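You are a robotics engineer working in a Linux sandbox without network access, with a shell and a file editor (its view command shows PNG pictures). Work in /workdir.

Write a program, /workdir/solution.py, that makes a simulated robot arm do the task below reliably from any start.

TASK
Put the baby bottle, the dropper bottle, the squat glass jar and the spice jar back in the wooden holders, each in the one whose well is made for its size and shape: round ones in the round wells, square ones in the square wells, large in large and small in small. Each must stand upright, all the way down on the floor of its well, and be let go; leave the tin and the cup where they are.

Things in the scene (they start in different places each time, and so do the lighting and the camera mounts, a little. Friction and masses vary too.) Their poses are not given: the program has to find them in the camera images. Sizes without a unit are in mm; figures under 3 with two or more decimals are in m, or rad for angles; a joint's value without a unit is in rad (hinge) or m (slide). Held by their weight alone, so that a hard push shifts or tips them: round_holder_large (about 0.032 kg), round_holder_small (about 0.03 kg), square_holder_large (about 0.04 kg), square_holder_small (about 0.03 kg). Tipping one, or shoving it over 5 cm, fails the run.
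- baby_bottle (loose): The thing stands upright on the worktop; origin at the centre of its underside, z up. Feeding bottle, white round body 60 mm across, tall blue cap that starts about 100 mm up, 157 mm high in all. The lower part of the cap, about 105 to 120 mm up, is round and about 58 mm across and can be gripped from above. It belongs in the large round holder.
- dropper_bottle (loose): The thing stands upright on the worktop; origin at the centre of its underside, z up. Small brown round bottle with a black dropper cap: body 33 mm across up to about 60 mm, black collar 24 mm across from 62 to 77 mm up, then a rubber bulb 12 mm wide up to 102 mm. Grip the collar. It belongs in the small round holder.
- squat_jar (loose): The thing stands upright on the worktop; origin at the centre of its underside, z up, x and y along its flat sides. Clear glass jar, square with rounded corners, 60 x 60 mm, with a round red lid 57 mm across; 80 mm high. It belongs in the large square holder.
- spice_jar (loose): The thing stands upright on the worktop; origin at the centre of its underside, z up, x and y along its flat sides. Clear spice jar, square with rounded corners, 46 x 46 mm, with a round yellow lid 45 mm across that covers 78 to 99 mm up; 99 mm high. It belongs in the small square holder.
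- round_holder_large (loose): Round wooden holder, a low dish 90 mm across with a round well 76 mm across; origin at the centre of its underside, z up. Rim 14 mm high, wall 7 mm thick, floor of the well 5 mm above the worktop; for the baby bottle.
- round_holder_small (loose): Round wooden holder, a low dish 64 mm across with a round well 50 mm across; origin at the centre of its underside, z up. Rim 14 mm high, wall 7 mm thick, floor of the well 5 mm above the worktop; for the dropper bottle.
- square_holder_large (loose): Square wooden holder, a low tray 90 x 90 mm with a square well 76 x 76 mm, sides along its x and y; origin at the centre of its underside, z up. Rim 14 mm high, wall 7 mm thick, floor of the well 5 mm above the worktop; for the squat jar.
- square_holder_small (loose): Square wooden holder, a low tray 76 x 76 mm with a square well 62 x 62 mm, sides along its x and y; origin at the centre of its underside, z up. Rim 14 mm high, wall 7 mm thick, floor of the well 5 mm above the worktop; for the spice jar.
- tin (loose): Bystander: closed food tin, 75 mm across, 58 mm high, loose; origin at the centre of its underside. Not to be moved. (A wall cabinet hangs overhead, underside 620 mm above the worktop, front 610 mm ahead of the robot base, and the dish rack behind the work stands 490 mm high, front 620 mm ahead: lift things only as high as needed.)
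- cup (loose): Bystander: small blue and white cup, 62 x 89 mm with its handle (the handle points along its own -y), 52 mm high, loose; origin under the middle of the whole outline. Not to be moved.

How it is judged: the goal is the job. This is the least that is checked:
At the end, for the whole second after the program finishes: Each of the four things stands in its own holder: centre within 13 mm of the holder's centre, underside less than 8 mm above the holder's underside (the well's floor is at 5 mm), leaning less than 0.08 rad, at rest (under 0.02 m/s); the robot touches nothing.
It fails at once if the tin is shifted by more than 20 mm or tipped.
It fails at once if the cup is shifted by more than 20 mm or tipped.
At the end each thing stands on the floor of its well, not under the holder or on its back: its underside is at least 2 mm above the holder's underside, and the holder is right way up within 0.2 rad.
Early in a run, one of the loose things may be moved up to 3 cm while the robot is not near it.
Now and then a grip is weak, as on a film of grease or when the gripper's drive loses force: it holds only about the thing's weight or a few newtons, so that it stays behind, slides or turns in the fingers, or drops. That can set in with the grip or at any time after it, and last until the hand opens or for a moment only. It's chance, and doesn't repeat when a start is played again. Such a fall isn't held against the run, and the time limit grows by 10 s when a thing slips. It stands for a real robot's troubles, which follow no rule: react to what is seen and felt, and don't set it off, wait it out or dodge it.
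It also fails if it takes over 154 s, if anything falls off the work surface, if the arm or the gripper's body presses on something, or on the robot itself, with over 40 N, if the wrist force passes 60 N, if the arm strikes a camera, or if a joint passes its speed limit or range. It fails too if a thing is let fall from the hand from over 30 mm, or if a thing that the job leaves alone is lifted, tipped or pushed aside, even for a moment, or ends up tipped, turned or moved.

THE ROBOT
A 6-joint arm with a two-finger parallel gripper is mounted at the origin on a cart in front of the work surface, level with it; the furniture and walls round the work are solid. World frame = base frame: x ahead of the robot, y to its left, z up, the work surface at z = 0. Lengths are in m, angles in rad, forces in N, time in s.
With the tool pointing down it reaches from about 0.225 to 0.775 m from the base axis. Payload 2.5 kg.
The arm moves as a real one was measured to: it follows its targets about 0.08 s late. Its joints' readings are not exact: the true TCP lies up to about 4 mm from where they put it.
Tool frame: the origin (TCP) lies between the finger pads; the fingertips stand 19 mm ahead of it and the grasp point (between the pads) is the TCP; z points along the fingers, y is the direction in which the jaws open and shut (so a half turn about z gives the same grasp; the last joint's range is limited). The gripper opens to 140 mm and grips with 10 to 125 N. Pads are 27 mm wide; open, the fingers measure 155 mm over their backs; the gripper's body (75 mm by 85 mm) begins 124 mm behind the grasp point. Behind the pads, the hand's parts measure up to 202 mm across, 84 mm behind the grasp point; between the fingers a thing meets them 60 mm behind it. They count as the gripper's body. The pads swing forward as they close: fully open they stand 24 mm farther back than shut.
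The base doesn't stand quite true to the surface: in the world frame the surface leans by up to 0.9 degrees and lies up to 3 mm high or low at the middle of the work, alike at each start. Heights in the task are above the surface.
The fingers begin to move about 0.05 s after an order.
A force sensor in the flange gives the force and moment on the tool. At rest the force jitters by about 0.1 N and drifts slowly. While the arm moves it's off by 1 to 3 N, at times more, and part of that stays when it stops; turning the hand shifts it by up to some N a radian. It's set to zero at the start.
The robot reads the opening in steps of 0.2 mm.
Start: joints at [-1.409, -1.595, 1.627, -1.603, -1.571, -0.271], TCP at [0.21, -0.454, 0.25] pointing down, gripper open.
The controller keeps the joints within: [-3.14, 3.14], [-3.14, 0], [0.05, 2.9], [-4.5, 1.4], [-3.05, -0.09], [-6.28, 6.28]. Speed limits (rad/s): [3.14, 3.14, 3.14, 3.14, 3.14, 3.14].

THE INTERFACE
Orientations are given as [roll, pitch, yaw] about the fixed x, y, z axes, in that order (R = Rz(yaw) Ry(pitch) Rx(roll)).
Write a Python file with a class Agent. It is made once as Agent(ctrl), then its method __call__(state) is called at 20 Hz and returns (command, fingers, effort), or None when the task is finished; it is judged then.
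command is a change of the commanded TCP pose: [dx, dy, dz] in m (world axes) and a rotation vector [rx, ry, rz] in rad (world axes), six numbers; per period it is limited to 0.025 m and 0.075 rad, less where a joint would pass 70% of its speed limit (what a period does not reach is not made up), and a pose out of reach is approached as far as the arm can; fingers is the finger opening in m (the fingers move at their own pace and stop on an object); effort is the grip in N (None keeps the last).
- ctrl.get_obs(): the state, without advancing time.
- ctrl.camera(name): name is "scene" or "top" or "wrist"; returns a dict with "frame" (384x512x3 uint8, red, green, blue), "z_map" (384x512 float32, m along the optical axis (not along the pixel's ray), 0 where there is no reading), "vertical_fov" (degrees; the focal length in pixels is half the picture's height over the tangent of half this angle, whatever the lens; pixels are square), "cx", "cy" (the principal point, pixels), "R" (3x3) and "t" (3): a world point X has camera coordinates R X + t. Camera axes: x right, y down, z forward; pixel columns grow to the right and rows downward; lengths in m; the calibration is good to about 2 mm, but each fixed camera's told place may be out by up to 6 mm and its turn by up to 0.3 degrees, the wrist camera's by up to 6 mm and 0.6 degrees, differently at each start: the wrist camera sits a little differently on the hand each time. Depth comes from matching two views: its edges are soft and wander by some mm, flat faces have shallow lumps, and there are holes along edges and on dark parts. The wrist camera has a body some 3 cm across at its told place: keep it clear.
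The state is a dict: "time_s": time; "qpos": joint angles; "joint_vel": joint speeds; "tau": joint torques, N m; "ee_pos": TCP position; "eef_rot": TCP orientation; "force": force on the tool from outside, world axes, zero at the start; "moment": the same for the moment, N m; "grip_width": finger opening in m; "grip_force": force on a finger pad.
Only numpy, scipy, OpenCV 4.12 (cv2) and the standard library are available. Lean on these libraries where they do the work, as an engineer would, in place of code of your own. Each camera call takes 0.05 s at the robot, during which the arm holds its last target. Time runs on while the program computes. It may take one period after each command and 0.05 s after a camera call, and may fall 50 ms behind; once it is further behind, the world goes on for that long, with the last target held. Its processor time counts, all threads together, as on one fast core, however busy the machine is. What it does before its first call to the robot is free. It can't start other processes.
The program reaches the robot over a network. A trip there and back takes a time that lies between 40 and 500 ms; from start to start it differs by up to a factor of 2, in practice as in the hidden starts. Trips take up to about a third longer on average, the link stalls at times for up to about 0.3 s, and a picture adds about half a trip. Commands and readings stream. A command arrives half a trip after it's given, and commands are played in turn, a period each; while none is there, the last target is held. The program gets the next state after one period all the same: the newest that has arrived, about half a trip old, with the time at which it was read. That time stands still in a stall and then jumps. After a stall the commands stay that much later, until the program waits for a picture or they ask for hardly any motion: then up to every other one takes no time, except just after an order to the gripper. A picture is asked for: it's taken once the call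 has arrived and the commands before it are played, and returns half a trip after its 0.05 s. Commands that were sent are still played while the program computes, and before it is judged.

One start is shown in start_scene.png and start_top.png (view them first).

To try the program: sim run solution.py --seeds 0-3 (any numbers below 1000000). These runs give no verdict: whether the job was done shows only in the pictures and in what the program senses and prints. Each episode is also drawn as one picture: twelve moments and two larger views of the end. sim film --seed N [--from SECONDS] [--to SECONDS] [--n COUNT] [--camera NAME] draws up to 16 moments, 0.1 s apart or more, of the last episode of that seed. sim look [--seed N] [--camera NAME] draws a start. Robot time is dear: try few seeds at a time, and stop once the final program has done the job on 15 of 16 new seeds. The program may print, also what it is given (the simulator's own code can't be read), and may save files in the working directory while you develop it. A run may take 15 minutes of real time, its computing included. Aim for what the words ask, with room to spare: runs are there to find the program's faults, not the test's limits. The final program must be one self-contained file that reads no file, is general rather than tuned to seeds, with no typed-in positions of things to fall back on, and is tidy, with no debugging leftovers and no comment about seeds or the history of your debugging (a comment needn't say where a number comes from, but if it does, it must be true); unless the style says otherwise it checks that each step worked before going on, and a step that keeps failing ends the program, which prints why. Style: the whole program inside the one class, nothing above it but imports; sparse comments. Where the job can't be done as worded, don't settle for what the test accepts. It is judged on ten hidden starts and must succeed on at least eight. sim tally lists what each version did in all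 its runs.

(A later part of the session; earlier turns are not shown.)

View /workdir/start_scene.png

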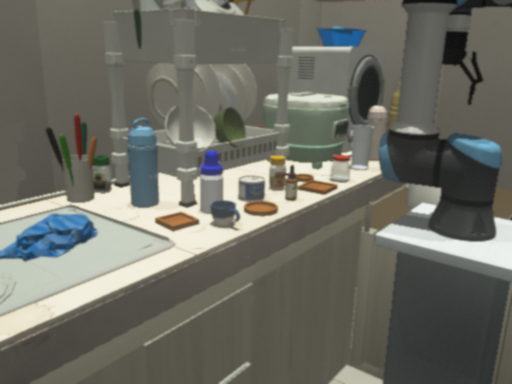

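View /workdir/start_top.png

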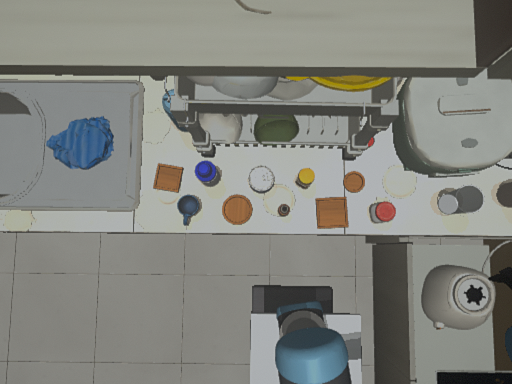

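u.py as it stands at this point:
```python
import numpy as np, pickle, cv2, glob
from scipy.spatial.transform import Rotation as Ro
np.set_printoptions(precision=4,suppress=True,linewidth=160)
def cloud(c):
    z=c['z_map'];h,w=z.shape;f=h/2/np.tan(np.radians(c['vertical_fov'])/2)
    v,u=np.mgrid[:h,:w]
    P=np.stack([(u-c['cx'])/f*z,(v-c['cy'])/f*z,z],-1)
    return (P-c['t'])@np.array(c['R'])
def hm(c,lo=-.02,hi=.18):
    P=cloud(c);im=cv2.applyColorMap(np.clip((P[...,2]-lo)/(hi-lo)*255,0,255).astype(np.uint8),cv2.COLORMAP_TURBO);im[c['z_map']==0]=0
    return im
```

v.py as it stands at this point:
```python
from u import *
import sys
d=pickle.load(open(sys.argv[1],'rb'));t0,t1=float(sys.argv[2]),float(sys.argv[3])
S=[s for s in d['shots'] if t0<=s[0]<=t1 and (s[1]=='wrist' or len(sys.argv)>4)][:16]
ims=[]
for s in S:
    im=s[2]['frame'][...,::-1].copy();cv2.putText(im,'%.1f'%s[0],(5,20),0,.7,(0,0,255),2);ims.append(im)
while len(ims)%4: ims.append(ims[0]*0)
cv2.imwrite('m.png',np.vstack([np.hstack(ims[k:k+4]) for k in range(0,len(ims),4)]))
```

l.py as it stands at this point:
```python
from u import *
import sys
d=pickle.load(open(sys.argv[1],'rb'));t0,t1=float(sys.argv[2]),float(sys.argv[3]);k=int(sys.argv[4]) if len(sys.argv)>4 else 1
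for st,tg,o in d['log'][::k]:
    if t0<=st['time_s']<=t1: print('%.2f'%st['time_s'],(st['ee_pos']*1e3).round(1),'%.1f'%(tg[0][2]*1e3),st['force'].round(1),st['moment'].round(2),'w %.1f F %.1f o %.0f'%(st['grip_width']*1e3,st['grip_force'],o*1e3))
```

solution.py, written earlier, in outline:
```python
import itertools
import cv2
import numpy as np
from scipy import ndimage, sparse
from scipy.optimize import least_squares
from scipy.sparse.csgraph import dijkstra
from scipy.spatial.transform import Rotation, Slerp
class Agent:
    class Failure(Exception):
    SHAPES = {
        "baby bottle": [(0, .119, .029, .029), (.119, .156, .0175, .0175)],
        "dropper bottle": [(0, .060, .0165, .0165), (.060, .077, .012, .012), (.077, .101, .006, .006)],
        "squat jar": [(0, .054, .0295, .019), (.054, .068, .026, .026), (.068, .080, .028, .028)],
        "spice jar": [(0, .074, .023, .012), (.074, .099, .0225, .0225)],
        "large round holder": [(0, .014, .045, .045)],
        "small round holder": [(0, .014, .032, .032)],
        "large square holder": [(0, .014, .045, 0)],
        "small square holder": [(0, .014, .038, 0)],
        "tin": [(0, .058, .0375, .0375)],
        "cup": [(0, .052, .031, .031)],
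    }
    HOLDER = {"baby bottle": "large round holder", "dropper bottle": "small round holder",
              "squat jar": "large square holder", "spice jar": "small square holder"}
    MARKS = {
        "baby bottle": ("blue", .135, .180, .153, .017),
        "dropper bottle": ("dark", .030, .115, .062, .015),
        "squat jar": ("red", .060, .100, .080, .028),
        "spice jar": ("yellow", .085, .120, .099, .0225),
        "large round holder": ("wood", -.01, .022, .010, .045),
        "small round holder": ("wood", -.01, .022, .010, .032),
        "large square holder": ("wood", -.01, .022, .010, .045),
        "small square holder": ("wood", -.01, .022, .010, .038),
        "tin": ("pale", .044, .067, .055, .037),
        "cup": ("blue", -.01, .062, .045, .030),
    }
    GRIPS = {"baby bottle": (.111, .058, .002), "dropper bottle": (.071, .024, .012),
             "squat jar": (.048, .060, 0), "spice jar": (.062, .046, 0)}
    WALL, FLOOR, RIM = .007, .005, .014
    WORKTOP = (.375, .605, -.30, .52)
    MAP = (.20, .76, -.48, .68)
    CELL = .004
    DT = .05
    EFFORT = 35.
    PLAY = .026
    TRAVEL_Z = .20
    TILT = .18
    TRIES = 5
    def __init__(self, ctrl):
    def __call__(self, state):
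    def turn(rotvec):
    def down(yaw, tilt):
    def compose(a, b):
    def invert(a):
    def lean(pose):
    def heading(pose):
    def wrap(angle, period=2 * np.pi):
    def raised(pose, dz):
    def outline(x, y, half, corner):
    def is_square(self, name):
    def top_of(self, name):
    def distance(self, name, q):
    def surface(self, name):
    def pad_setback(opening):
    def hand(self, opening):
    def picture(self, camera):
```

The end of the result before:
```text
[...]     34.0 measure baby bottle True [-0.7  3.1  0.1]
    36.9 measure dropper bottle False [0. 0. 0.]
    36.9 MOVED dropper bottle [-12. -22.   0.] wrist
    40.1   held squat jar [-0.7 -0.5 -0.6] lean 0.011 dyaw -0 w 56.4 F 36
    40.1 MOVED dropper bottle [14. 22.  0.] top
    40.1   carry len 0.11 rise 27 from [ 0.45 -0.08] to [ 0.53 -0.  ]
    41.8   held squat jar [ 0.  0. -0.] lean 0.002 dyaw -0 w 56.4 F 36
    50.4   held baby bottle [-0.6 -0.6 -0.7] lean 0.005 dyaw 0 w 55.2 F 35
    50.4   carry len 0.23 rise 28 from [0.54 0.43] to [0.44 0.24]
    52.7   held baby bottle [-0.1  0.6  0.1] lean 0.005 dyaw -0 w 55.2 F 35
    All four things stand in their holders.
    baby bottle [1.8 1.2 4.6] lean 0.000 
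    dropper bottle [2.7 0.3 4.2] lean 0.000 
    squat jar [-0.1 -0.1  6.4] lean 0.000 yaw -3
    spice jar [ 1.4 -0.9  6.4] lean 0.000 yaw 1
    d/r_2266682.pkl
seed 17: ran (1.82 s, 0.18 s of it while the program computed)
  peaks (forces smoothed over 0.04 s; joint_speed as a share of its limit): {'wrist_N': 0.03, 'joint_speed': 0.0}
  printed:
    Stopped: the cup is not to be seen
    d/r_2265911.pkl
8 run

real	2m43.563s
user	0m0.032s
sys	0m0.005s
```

```bash
cd /workdir; cat > a6.py <<'E'
from u import *
import solution,sys
ims=[]
for f in ('2265204','2265911'):
    d=pickle.load(open(f'd/r_{f}.pkl','rb'));A=solution.Agent(None);A.__dict__.update(d['vars'])
    c=d['shots'][1][2];v=A.digest(c,'top');print([round(A.spot(v,n)[1],2) for n in A.SHAPES])
    p=A.spot(v,'cup')[0];print(p[0])
    a=c['frame'][...,::-1];b=a.copy();b[v['colours']['blue']]=(0,255,0)
    ims+=[cv2.resize(i[140:245,120:430],None,fx=5,fy=5,interpolation=0) for i in (a,b)]
cv2.imwrite('m2.png',np.vstack(ims))
E
python3 a6.py; python3 v.py d/r_2265891.pkl 1 9; python3 l.py d/r_2266682.pkl 21.3 25 2;echo;  python3 l.py d/r_2266682.pkl 30.3 33 1
```

View /workdir/m2.png

View /workdir/m.png

```text
[np.float32(0.78), np.float32(0.76), np.float32(0.85), np.float32(0.83), np.float32(0.81), np.float32(0.85), np.float32(0.84), np.float32(0.79), np.float32(0.79), np.float32(0.33)]
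[0.465  0.078  0.0019]
[np.float32(0.78), np.float32(0.69), np.float32(0.85), np.float32(0.79), np.float32(0.82), np.float32(0.85), np.float32(0.84), np.float32(0.87), np.float32(0.85), np.float32(0.0)]
[ 0.375  -0.3    -0.0006]
21.30 [541.3 141.3  58.7] 58.8 [-4.4  3.2 -0.3] [-0.07  0.45  0.17] w 72.0 F 0.0 o 0
21.40 [541.4 141.3  58.7] 58.8 [-4.3  3.6 -0.5] [-0.07  0.47  0.18] w 72.0 F 0.0 o 0
21.49 [541.4 141.3  58.8] 58.8 [-4.4  3.5 -0.5] [-0.08  0.46  0.17] w 51.8 F 0.0 o 0
21.60 [541.5 141.3  58.9] 58.8 [-4.1  3.2  1.4] [-0.1   0.29  0.17] w 44.4 F 34.8 o 0
21.70 [541.5 141.3  58.9] 59.8 [-4.   3.3  1.5] [-0.1   0.3   0.17] w 44.4 F 34.8 o 0
21.80 [541.5 141.3  58.9] 64.8 [-4.1  3.1  1.6] [-0.09  0.29  0.17] w 44.4 F 34.8 o 0
21.89 [541.3 141.3  59.3] 69.8 [-4.7  3.6 -1.8] [-0.12  0.54  0.17] w 44.4 F 34.6 o 0
21.99 [541.1 141.3  63. ] 70.8 [-5.   3.1 -2.3] [-0.14  0.53  0.18] w 44.4 F 34.6 o 0
22.10 [541.4 141.3  68.7] 70.8 [-4.   3.4 -1.2] [-0.1   0.49  0.18] w 44.4 F 34.6 o 0
22.19 [541.4 141.3  70.6] 70.8 [-4.5  3.8 -1.7] [-0.12  0.51  0.18] w 44.4 F 34.6 o 0
22.88 [541.3 141.3  70.6] 71.5 [-4.4  3.7 -2. ] [-0.14  0.53  0.18] w 44.6 F 25.3 o 0
22.98 [541.3 141.4  70.7] 72.1 [-4.6  3.2 -2.3] [-0.22  0.57  0.18] w 44.2 F 38.5 o 0
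23.08 [541.8 145.   71.2] 75.3 [-4.2  2.1 -2.2] [-0.31  0.5   0.13] w 44.2 F 38.5 o 0
23.18 [542.4 154.1  71.9] 80.2 [-3.6  1.6 -1.7] [-0.32  0.5   0.14] w 44.2 F 38.5 o 0
23.27 [542.8 169.5  74.1] 84.4 [-3.9  2.  -0.9] [-0.15  0.51  0.16] w 44.2 F 38.5 o 0
23.38 [542.9 185.9  78.7] 84.8 [-3.1  2.6 -1.1] [-0.1   0.49  0.14] w 44.2 F 38.5 o 0
23.48 [543.  202.5  83.1] 84.9 [-3.4  3.5 -0. ] [-0.11  0.51  0.17] w 44.2 F 38.5 o 0
23.58 [543.1 221.6  84.7] 84.9 [-4.3  3.3 -1. ] [-0.05  0.51  0.18] w 44.2 F 38.6 o 0
23.68 [543.  239.5  84.8] 84.8 [-2.9  3.  -1. ] [-0.05  0.52  0.18] w 44.2 F 38.6 o 0
23.77 [543.  256.   84.7] 84.8 [-5.7  3.8 -2. ] [-0.01  0.54  0.19] w 44.2 F 38.6 o 0
23.88 [543.1 272.1  84.7] 84.8 [-4.1  6.1 -1.6] [0.17 0.56 0.23] w 44.2 F 38.6 o 0
23.98 [543.3 282.   84.8] 84.8 [-4.2  4.6 -1.3] [0.14 0.56 0.21] w 44.2 F 38.6 o 0
24.07 [543.4 285.1  84.7] 84.8 [-4.5  4.  -1.4] [0.02 0.55 0.2 ] w 44.2 F 38.6 o 0
24.44 [543.5 285.2  84.7] 85.0 [-4.4  3.4 -1.4] [-0.04  0.54  0.19] w 44.2 F 38.6 o 0
24.53 [543.5 285.1  84.7] 85.1 [-4.5  3.8 -1.7] [-0.01  0.55  0.19] w 44.2 F 38.6 o 0
24.62 [543.6 284.3  84.8] 85.1 [-4.3  3.7 -1.1] [-0.01  0.55  0.19] w 44.2 F 38.6 o 0
24.74 [543.8 283.4  84.9] 85.1 [-3.8  4.1 -1.4] [-0.02  0.53  0.18] w 44.2 F 38.6 o 0
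24.83 [543.8 283.4  84.9] 83.1 [-4.   4.3 -1.8] [-0.01  0.54  0.19] w 44.2 F 38.6 o 0
24.94 [543.8 283.4  84.9] 79.1 [-3.8  4.  -1.3] [-0.    0.52  0.19] w 44.2 F 38.6 o 0

30.33 [545.5 426.7 137.2] 117.4 [-3.8  5.7 -0.6] [0.19 0.48 0.23] w 84.0 F 0.0 o 84
30.38 [545.6 426.7 133.5] 112.9 [-4.2  5.1  0.3] [0.19 0.47 0.22] w 84.0 F 0.0 o 84
30.43 [545.6 426.7 129. ] 109.6 [-4.7  6.  -0.2] [0.21 0.5  0.25] w 84.0 F 0.0 o 84
30.48 [545.6 426.7 123.7] 107.8 [-4.7  5.6 -0.2] [0.19 0.51 0.25] w 84.0 F 0.0 o 84
30.52 [545.6 426.7 120. ] 107.5 [-4.9  5.7  0.5] [0.21 0.5  0.25] w 84.0 F 0.0 o 84
30.58 [545.5 426.7 114.8] 107.5 [-3.6  4.5 -0.1] [0.18 0.49 0.21] w 84.0 F 0.0 o 84
30.62 [545.5 426.7 111.6] 107.5 [-4.2  4.7 -1.3] [0.18 0.5  0.22] w 84.0 F 0.0 o 84
30.68 [545.4 426.7 108.9] 107.5 [-3.4  4.5 -1.1] [0.18 0.49 0.2 ] w 84.0 F 0.0 o 84
30.73 [545.4 426.6 107.7] 107.5 [-3.4  5.3 -0.6] [0.19 0.47 0.21] w 84.0 F 0.0 o 84
30.77 [545.4 426.7 107.4] 107.5 [-3.6  5.3 -0.3] [0.19 0.47 0.21] w 84.0 F 0.0 o 0
30.83 [545.5 426.7 107.4] 107.5 [-3.7  5.4 -0.2] [0.18 0.46 0.21] w 84.0 F 0.0 o 0
30.88 [545.5 426.7 107.4] 107.5 [-3.4  5.3 -0.1] [0.18 0.47 0.21] w 84.0 F 0.0 o 0
30.93 [545.5 426.7 107.5] 107.5 [-3.8  5.1 -0.1] [0.18 0.47 0.2 ] w 84.0 F 0.0 o 0
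30.98 [545.5 426.7 107.5] 107.5 [-3.4  5.1 -0.3] [0.19 0.45 0.21] w 74.1 F 0.0 o 0
31.03 [545.5 426.7 107.5] 107.5 [-3.2  5.2 -0.3] [0.18 0.46 0.2 ] w 61.6 F 0.0 o 0
31.08 [545.8 426.8 107.9] 107.5 [-2.2  6.2 -0.5] [0.32 0.3  0.24] w 55.7 F 35.1 o 0
31.12 [545.8 426.8 107.8] 107.5 [-3.   5.3  1.9] [0.15 0.14 0.21] w 55.7 F 35.3 o 0
31.18 [545.8 426.8 107.8] 107.5 [-3.1  5.7  1.9] [0.16 0.17 0.21] w 55.7 F 35.3 o 0
31.23 [545.8 426.8 107.8] 107.5 [-2.8  5.3  1.7] [0.16 0.17 0.21] w 55.7 F 35.3 o 0
31.27 [545.7 426.7 107.7] 108.5 [-3.3  4.7  0.3] [-0.06  0.43  0.18] w 55.7 F 27.9 o 0
31.33 [545.6 426.7 107.6] 110.5 [-3.7  5.7 -0.2] [0.18 0.46 0.23] w 56.1 F 15.4 o 0
31.38 [545.6 426.7 107.5] 113.5 [-3.6  5.6 -0. ] [0.14 0.45 0.23] w 56.4 F 12.0 o 0
31.43 [545.5 426.7 107.6] 116.5 [-3.8  5.6 -1.3] [0.17 0.51 0.22] w 56.4 F 11.6 o 0
31.48 [545.4 426.6 108.1] 118.5 [-3.4  5.3 -2.5] [0.15 0.55 0.22] w 56.4 F 11.4 o 0
31.53 [545.4 426.6 109.6] 119.5 [-3.4  5.9 -2.3] [0.17 0.55 0.21] w 56.4 F 11.1 o 0
31.57 [545.4 426.6 111.6] 119.5 [-3.9  5.3 -1.7] [0.16 0.56 0.22] w 56.4 F 10.7 o 0
31.62 [545.4 426.7 114.5] 119.5 [-4.   5.6 -1.4] [0.18 0.58 0.23] w 54.7 F 41.0 o 0
31.68 [545.5 426.7 117.3] 119.5 [-3.7  5.6 -1.2] [0.2  0.53 0.23] w 54.7 F 41.0 o 0
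31.73 [545.5 426.7 118.8] 119.5 [-3.5  5.8 -1.6] [0.18 0.55 0.23] w 54.7 F 41.0 o 0
31.78 [545.5 426.7 119.3] 119.0 [-3.9  5.6 -2. ] [0.18 0.56 0.23] w 54.7 F 41.0 o 0
32.03 [545.4 426.7 119.3] 118.0 [-3.5  5.7 -2. ] [0.17 0.56 0.22] w 54.7 F 41.0 o 0
32.08 [545.4 426.7 119.3] 116.5 [-3.7  5.5 -1.8] [0.17 0.57 0.22] w 54.7 F 41.0 o 0
32.12 [545.4 426.7 119.2] 115.0 [-3.9  5.5 -1.6] [0.18 0.56 0.22] w 54.7 F 41.0 o 0
32.18 [545.5 426.7 118.9] 113.5 [-3.5  5.  -1.5] [0.16 0.56 0.21] w 54.7 F 41.0 o 0
32.23 [545.5 426.7 118.3] 112.3 [-3.8  4.7 -1.6] [0.17 0.55 0.22] w 54.7 F 41.0 o 0
32.28 [545.5 426.7 116.9] 111.7 [-3.5  5.2 -1.5] [0.17 0.56 0.22] w 54.7 F 41.0 o 0
32.33 [545.5 426.7 115.4] 111.6 [-3.9  5.5 -1.7] [0.19 0.57 0.23] w 54.7 F 41.0 o 0
32.38 [545.4 426.7 113.9] 111.6 [-4.   5.3 -1.8] [0.2  0.57 0.22] w 54.7 F 41.0 o 0
32.42 [545.4 426.7 112.8] 111.6 [-3.8  5.7 -2.1] [0.18 0.57 0.22] w 54.7 F 41.0 o 0
32.48 [545.4 426.7 111.9] 111.6 [-4.8  5.3 -0. ] [0.17 0.56 0.24] w 54.7 F 41.3 o 0
32.52 [545.6 426.7 111.8] 111.6 [-4.3  5.1  2.6] [-0.1   0.49  0.19] w 54.7 F 41.4 o 84
32.58 [545.6 426.7 111.8] 111.6 [-4.2  4.6  2.1] [-0.15  0.54  0.19] w 54.7 F 41.4 o 84
32.63 [545.6 426.7 111.8] 111.6 [-4.5  4.7  2.1] [-0.14  0.54  0.18] w 54.7 F 41.4 o 84
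32.68 [545.6 426.7 111.8] 111.6 [-4.1  5.   1.8] [-0.15  0.54  0.19] w 54.7 F 41.4 o 84
32.73 [545.5 426.7 111.7] 111.6 [-3.7  5.3 -0.4] [0.19 0.49 0.22] w 62.6 F 0.0 o 84
32.77 [545.5 426.7 111.6] 111.6 [-4.   5.2 -0.2] [0.19 0.5  0.22] w 75.0 F 0.0 o 84
32.83 [545.5 426.7 111.6] 111.6 [-3.9  5.6 -0.2] [0.2  0.48 0.23] w 83.7 F 0.0 o 84
32.88 [545.5 426.7 111.6] 111.6 [-3.9  5.3 -0.6] [0.19 0.49 0.22] w 84.0 F 0.0 o 84
32.93 [545.5 426.7 111.6] 111.6 [-3.7  5.4 -0.2] [0.19 0.48 0.21] w 84.0 F 0.0 o 84
32.98 [545.5 426.7 111.6] 113.1 [-4.   5.5 -0.1] [0.19 0.49 0.23] w 84.0 F 0.0 o 84
```

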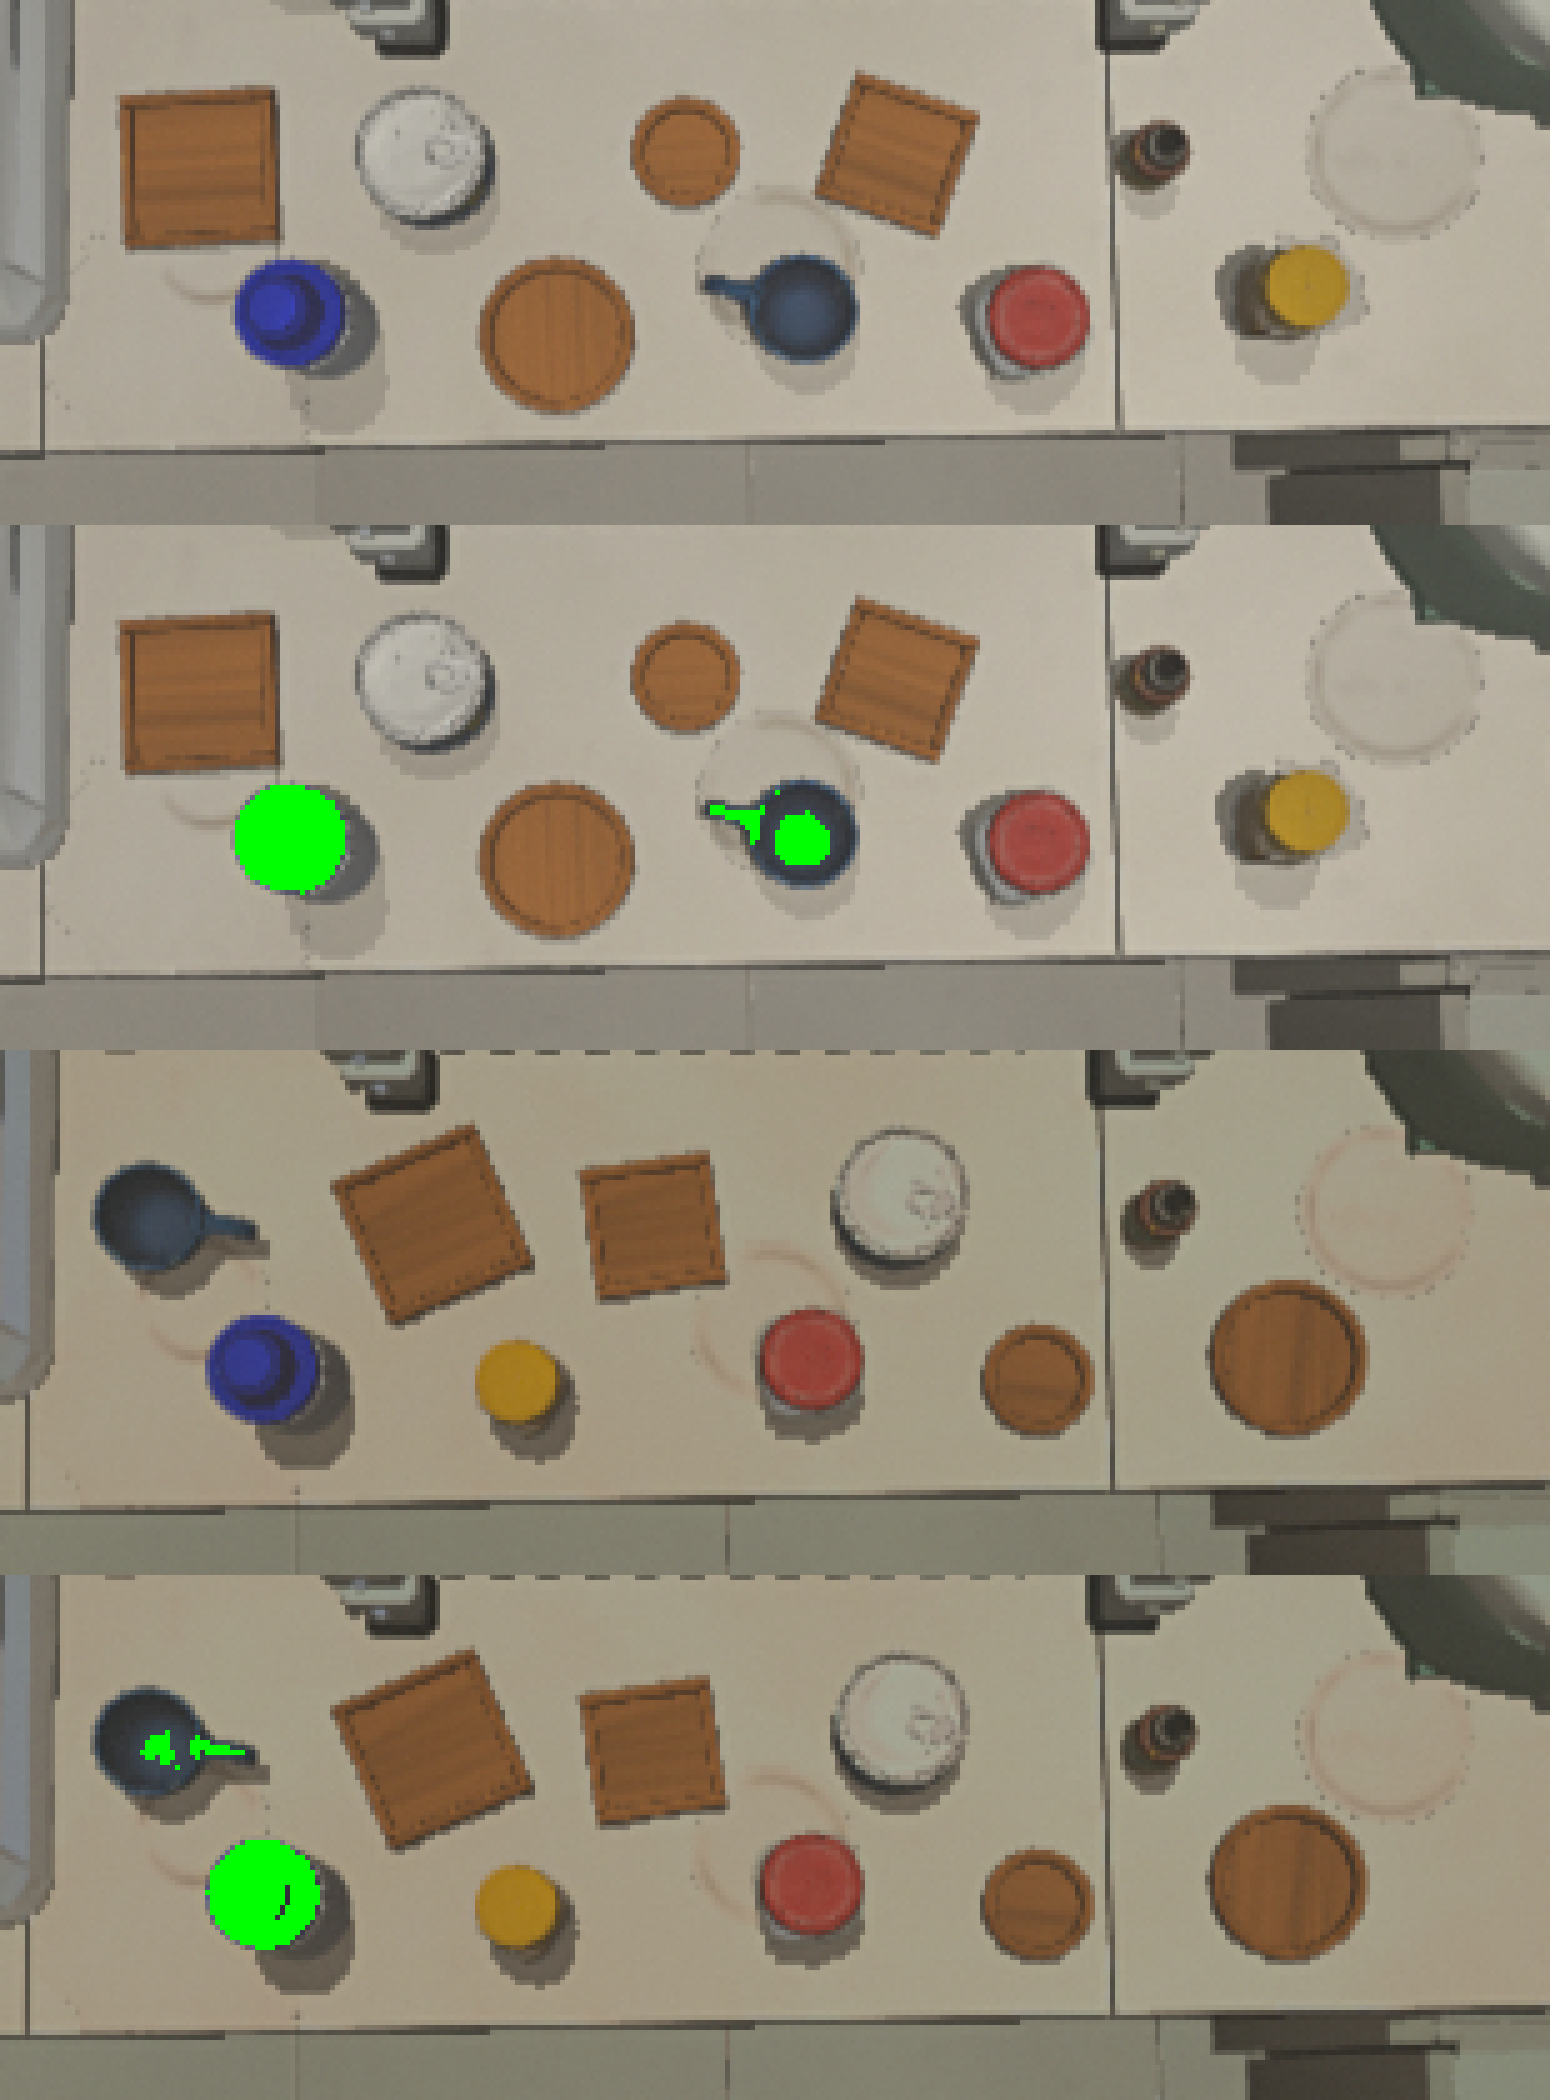

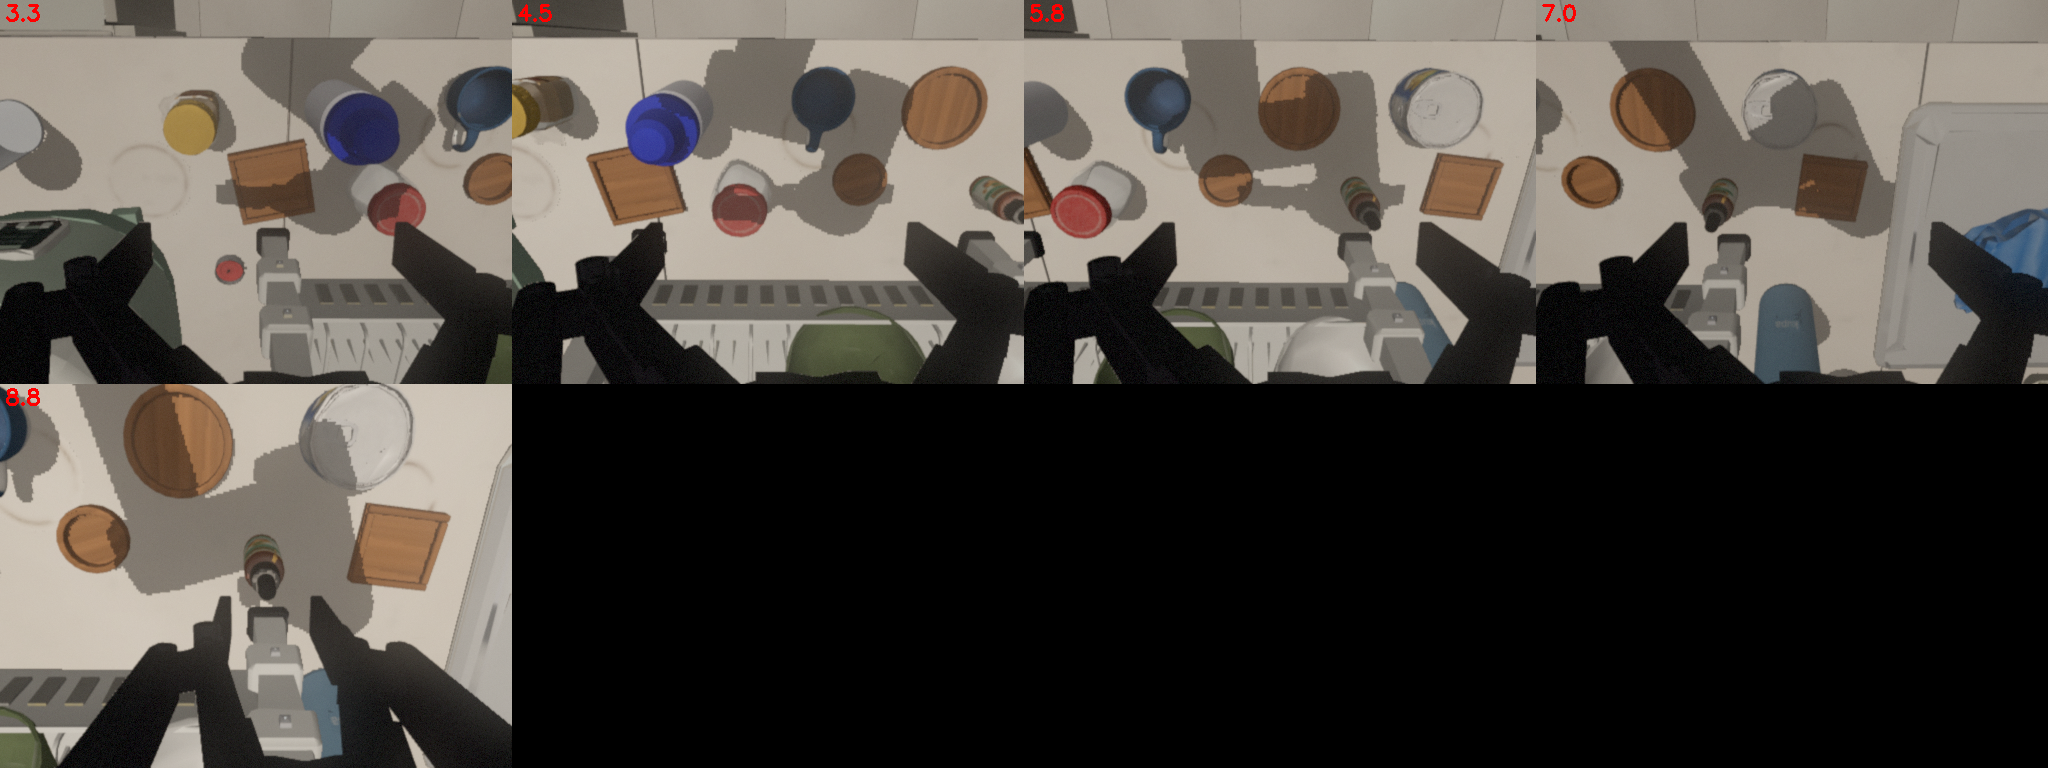

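```bash
cd /workdir; cat > a7.py <<'E'
from u import *
import solution,sys
ims=[]
for f in sorted(glob.glob('d/r_*')):
    d=pickle.load(open(f,'rb'));V=d['vars']
    if 'table' not in V: continue
    print(f,(V['lens_shift']*1e3).round(1),round(V['lens_turn'][1,0],4),'table %.1f'%(V['table']*1e3),(V['top_shift']*1e3).round())
    g=np.max([s[2]['frame'].max(2) for s in d['shots'][2:6]],0)
    A=solution.Agent(None);A.__dict__.update(V);c=d['shots'][2][2]
    q=((np.array([[.0135,-.07,-.005],[.0135,.07,-.005]])-A.mount[0])@A.mount[1]-A.lens_shift)@A.lens_turn;uv=q[:,:2]/q[:,2:]*192/np.tan(np.radians(c['vertical_fov']/2))+[c['cx'],c['cy']]
    im=cv2.cvtColor(cv2.resize(g,None,fx=5,fy=5,interpolation=0),cv2.COLOR_GRAY2BGR)
    for p in uv: cv2.circle(im,tuple(np.int32(p*5+2.5)),2,(0,0,255),-1)
    ims.append(np.hstack([im[975:1215,620:860],im[975:1215,1840:2080]]))
while len(ims)%4: ims.append(ims[0]*0)
cv2.imwrite('m.png',np.vstack([np.hstack(ims[k:k+4]) for k in range(0,len(ims),4)]))
E
python3 a7.py
```

View /workdir/m.png

```text
d/r_2264644.pkl [-0.5  3.2 -2.4] 0.0083 table -3.3 [ 6. -2. -0.]
d/r_2264647.pkl [-0.4  0.4  3.8] 0.0023 table -1.5 [ 0.  5. -0.]
d/r_2265804.pkl [0.2 1.6 5.5] 0.0003 table -1.9 [ 0. -4. -0.]
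d/r_2265831.pkl [ 3.6 -1.6 -2.3] 0.0055 table -2.7 [-0. -3. -0.]
d/r_2265864.pkl [-3.1 -3.1 -1.2] -0.0018 table -4.2 [ 8.  0. -0.]
d/r_2265891.pkl [-1.7 -1.6  1.8] 0.0035 table -2.1 [ 3. -7. -0.]
d/r_2266544.pkl [5.2 0.3 5.1] 0.0011 table -0.3 [-0. -4. -0.]
d/r_2266682.pkl [ 0.1 -3.   3.5] -0.0009 table -0.4 [ 3.  5. -0.]
```

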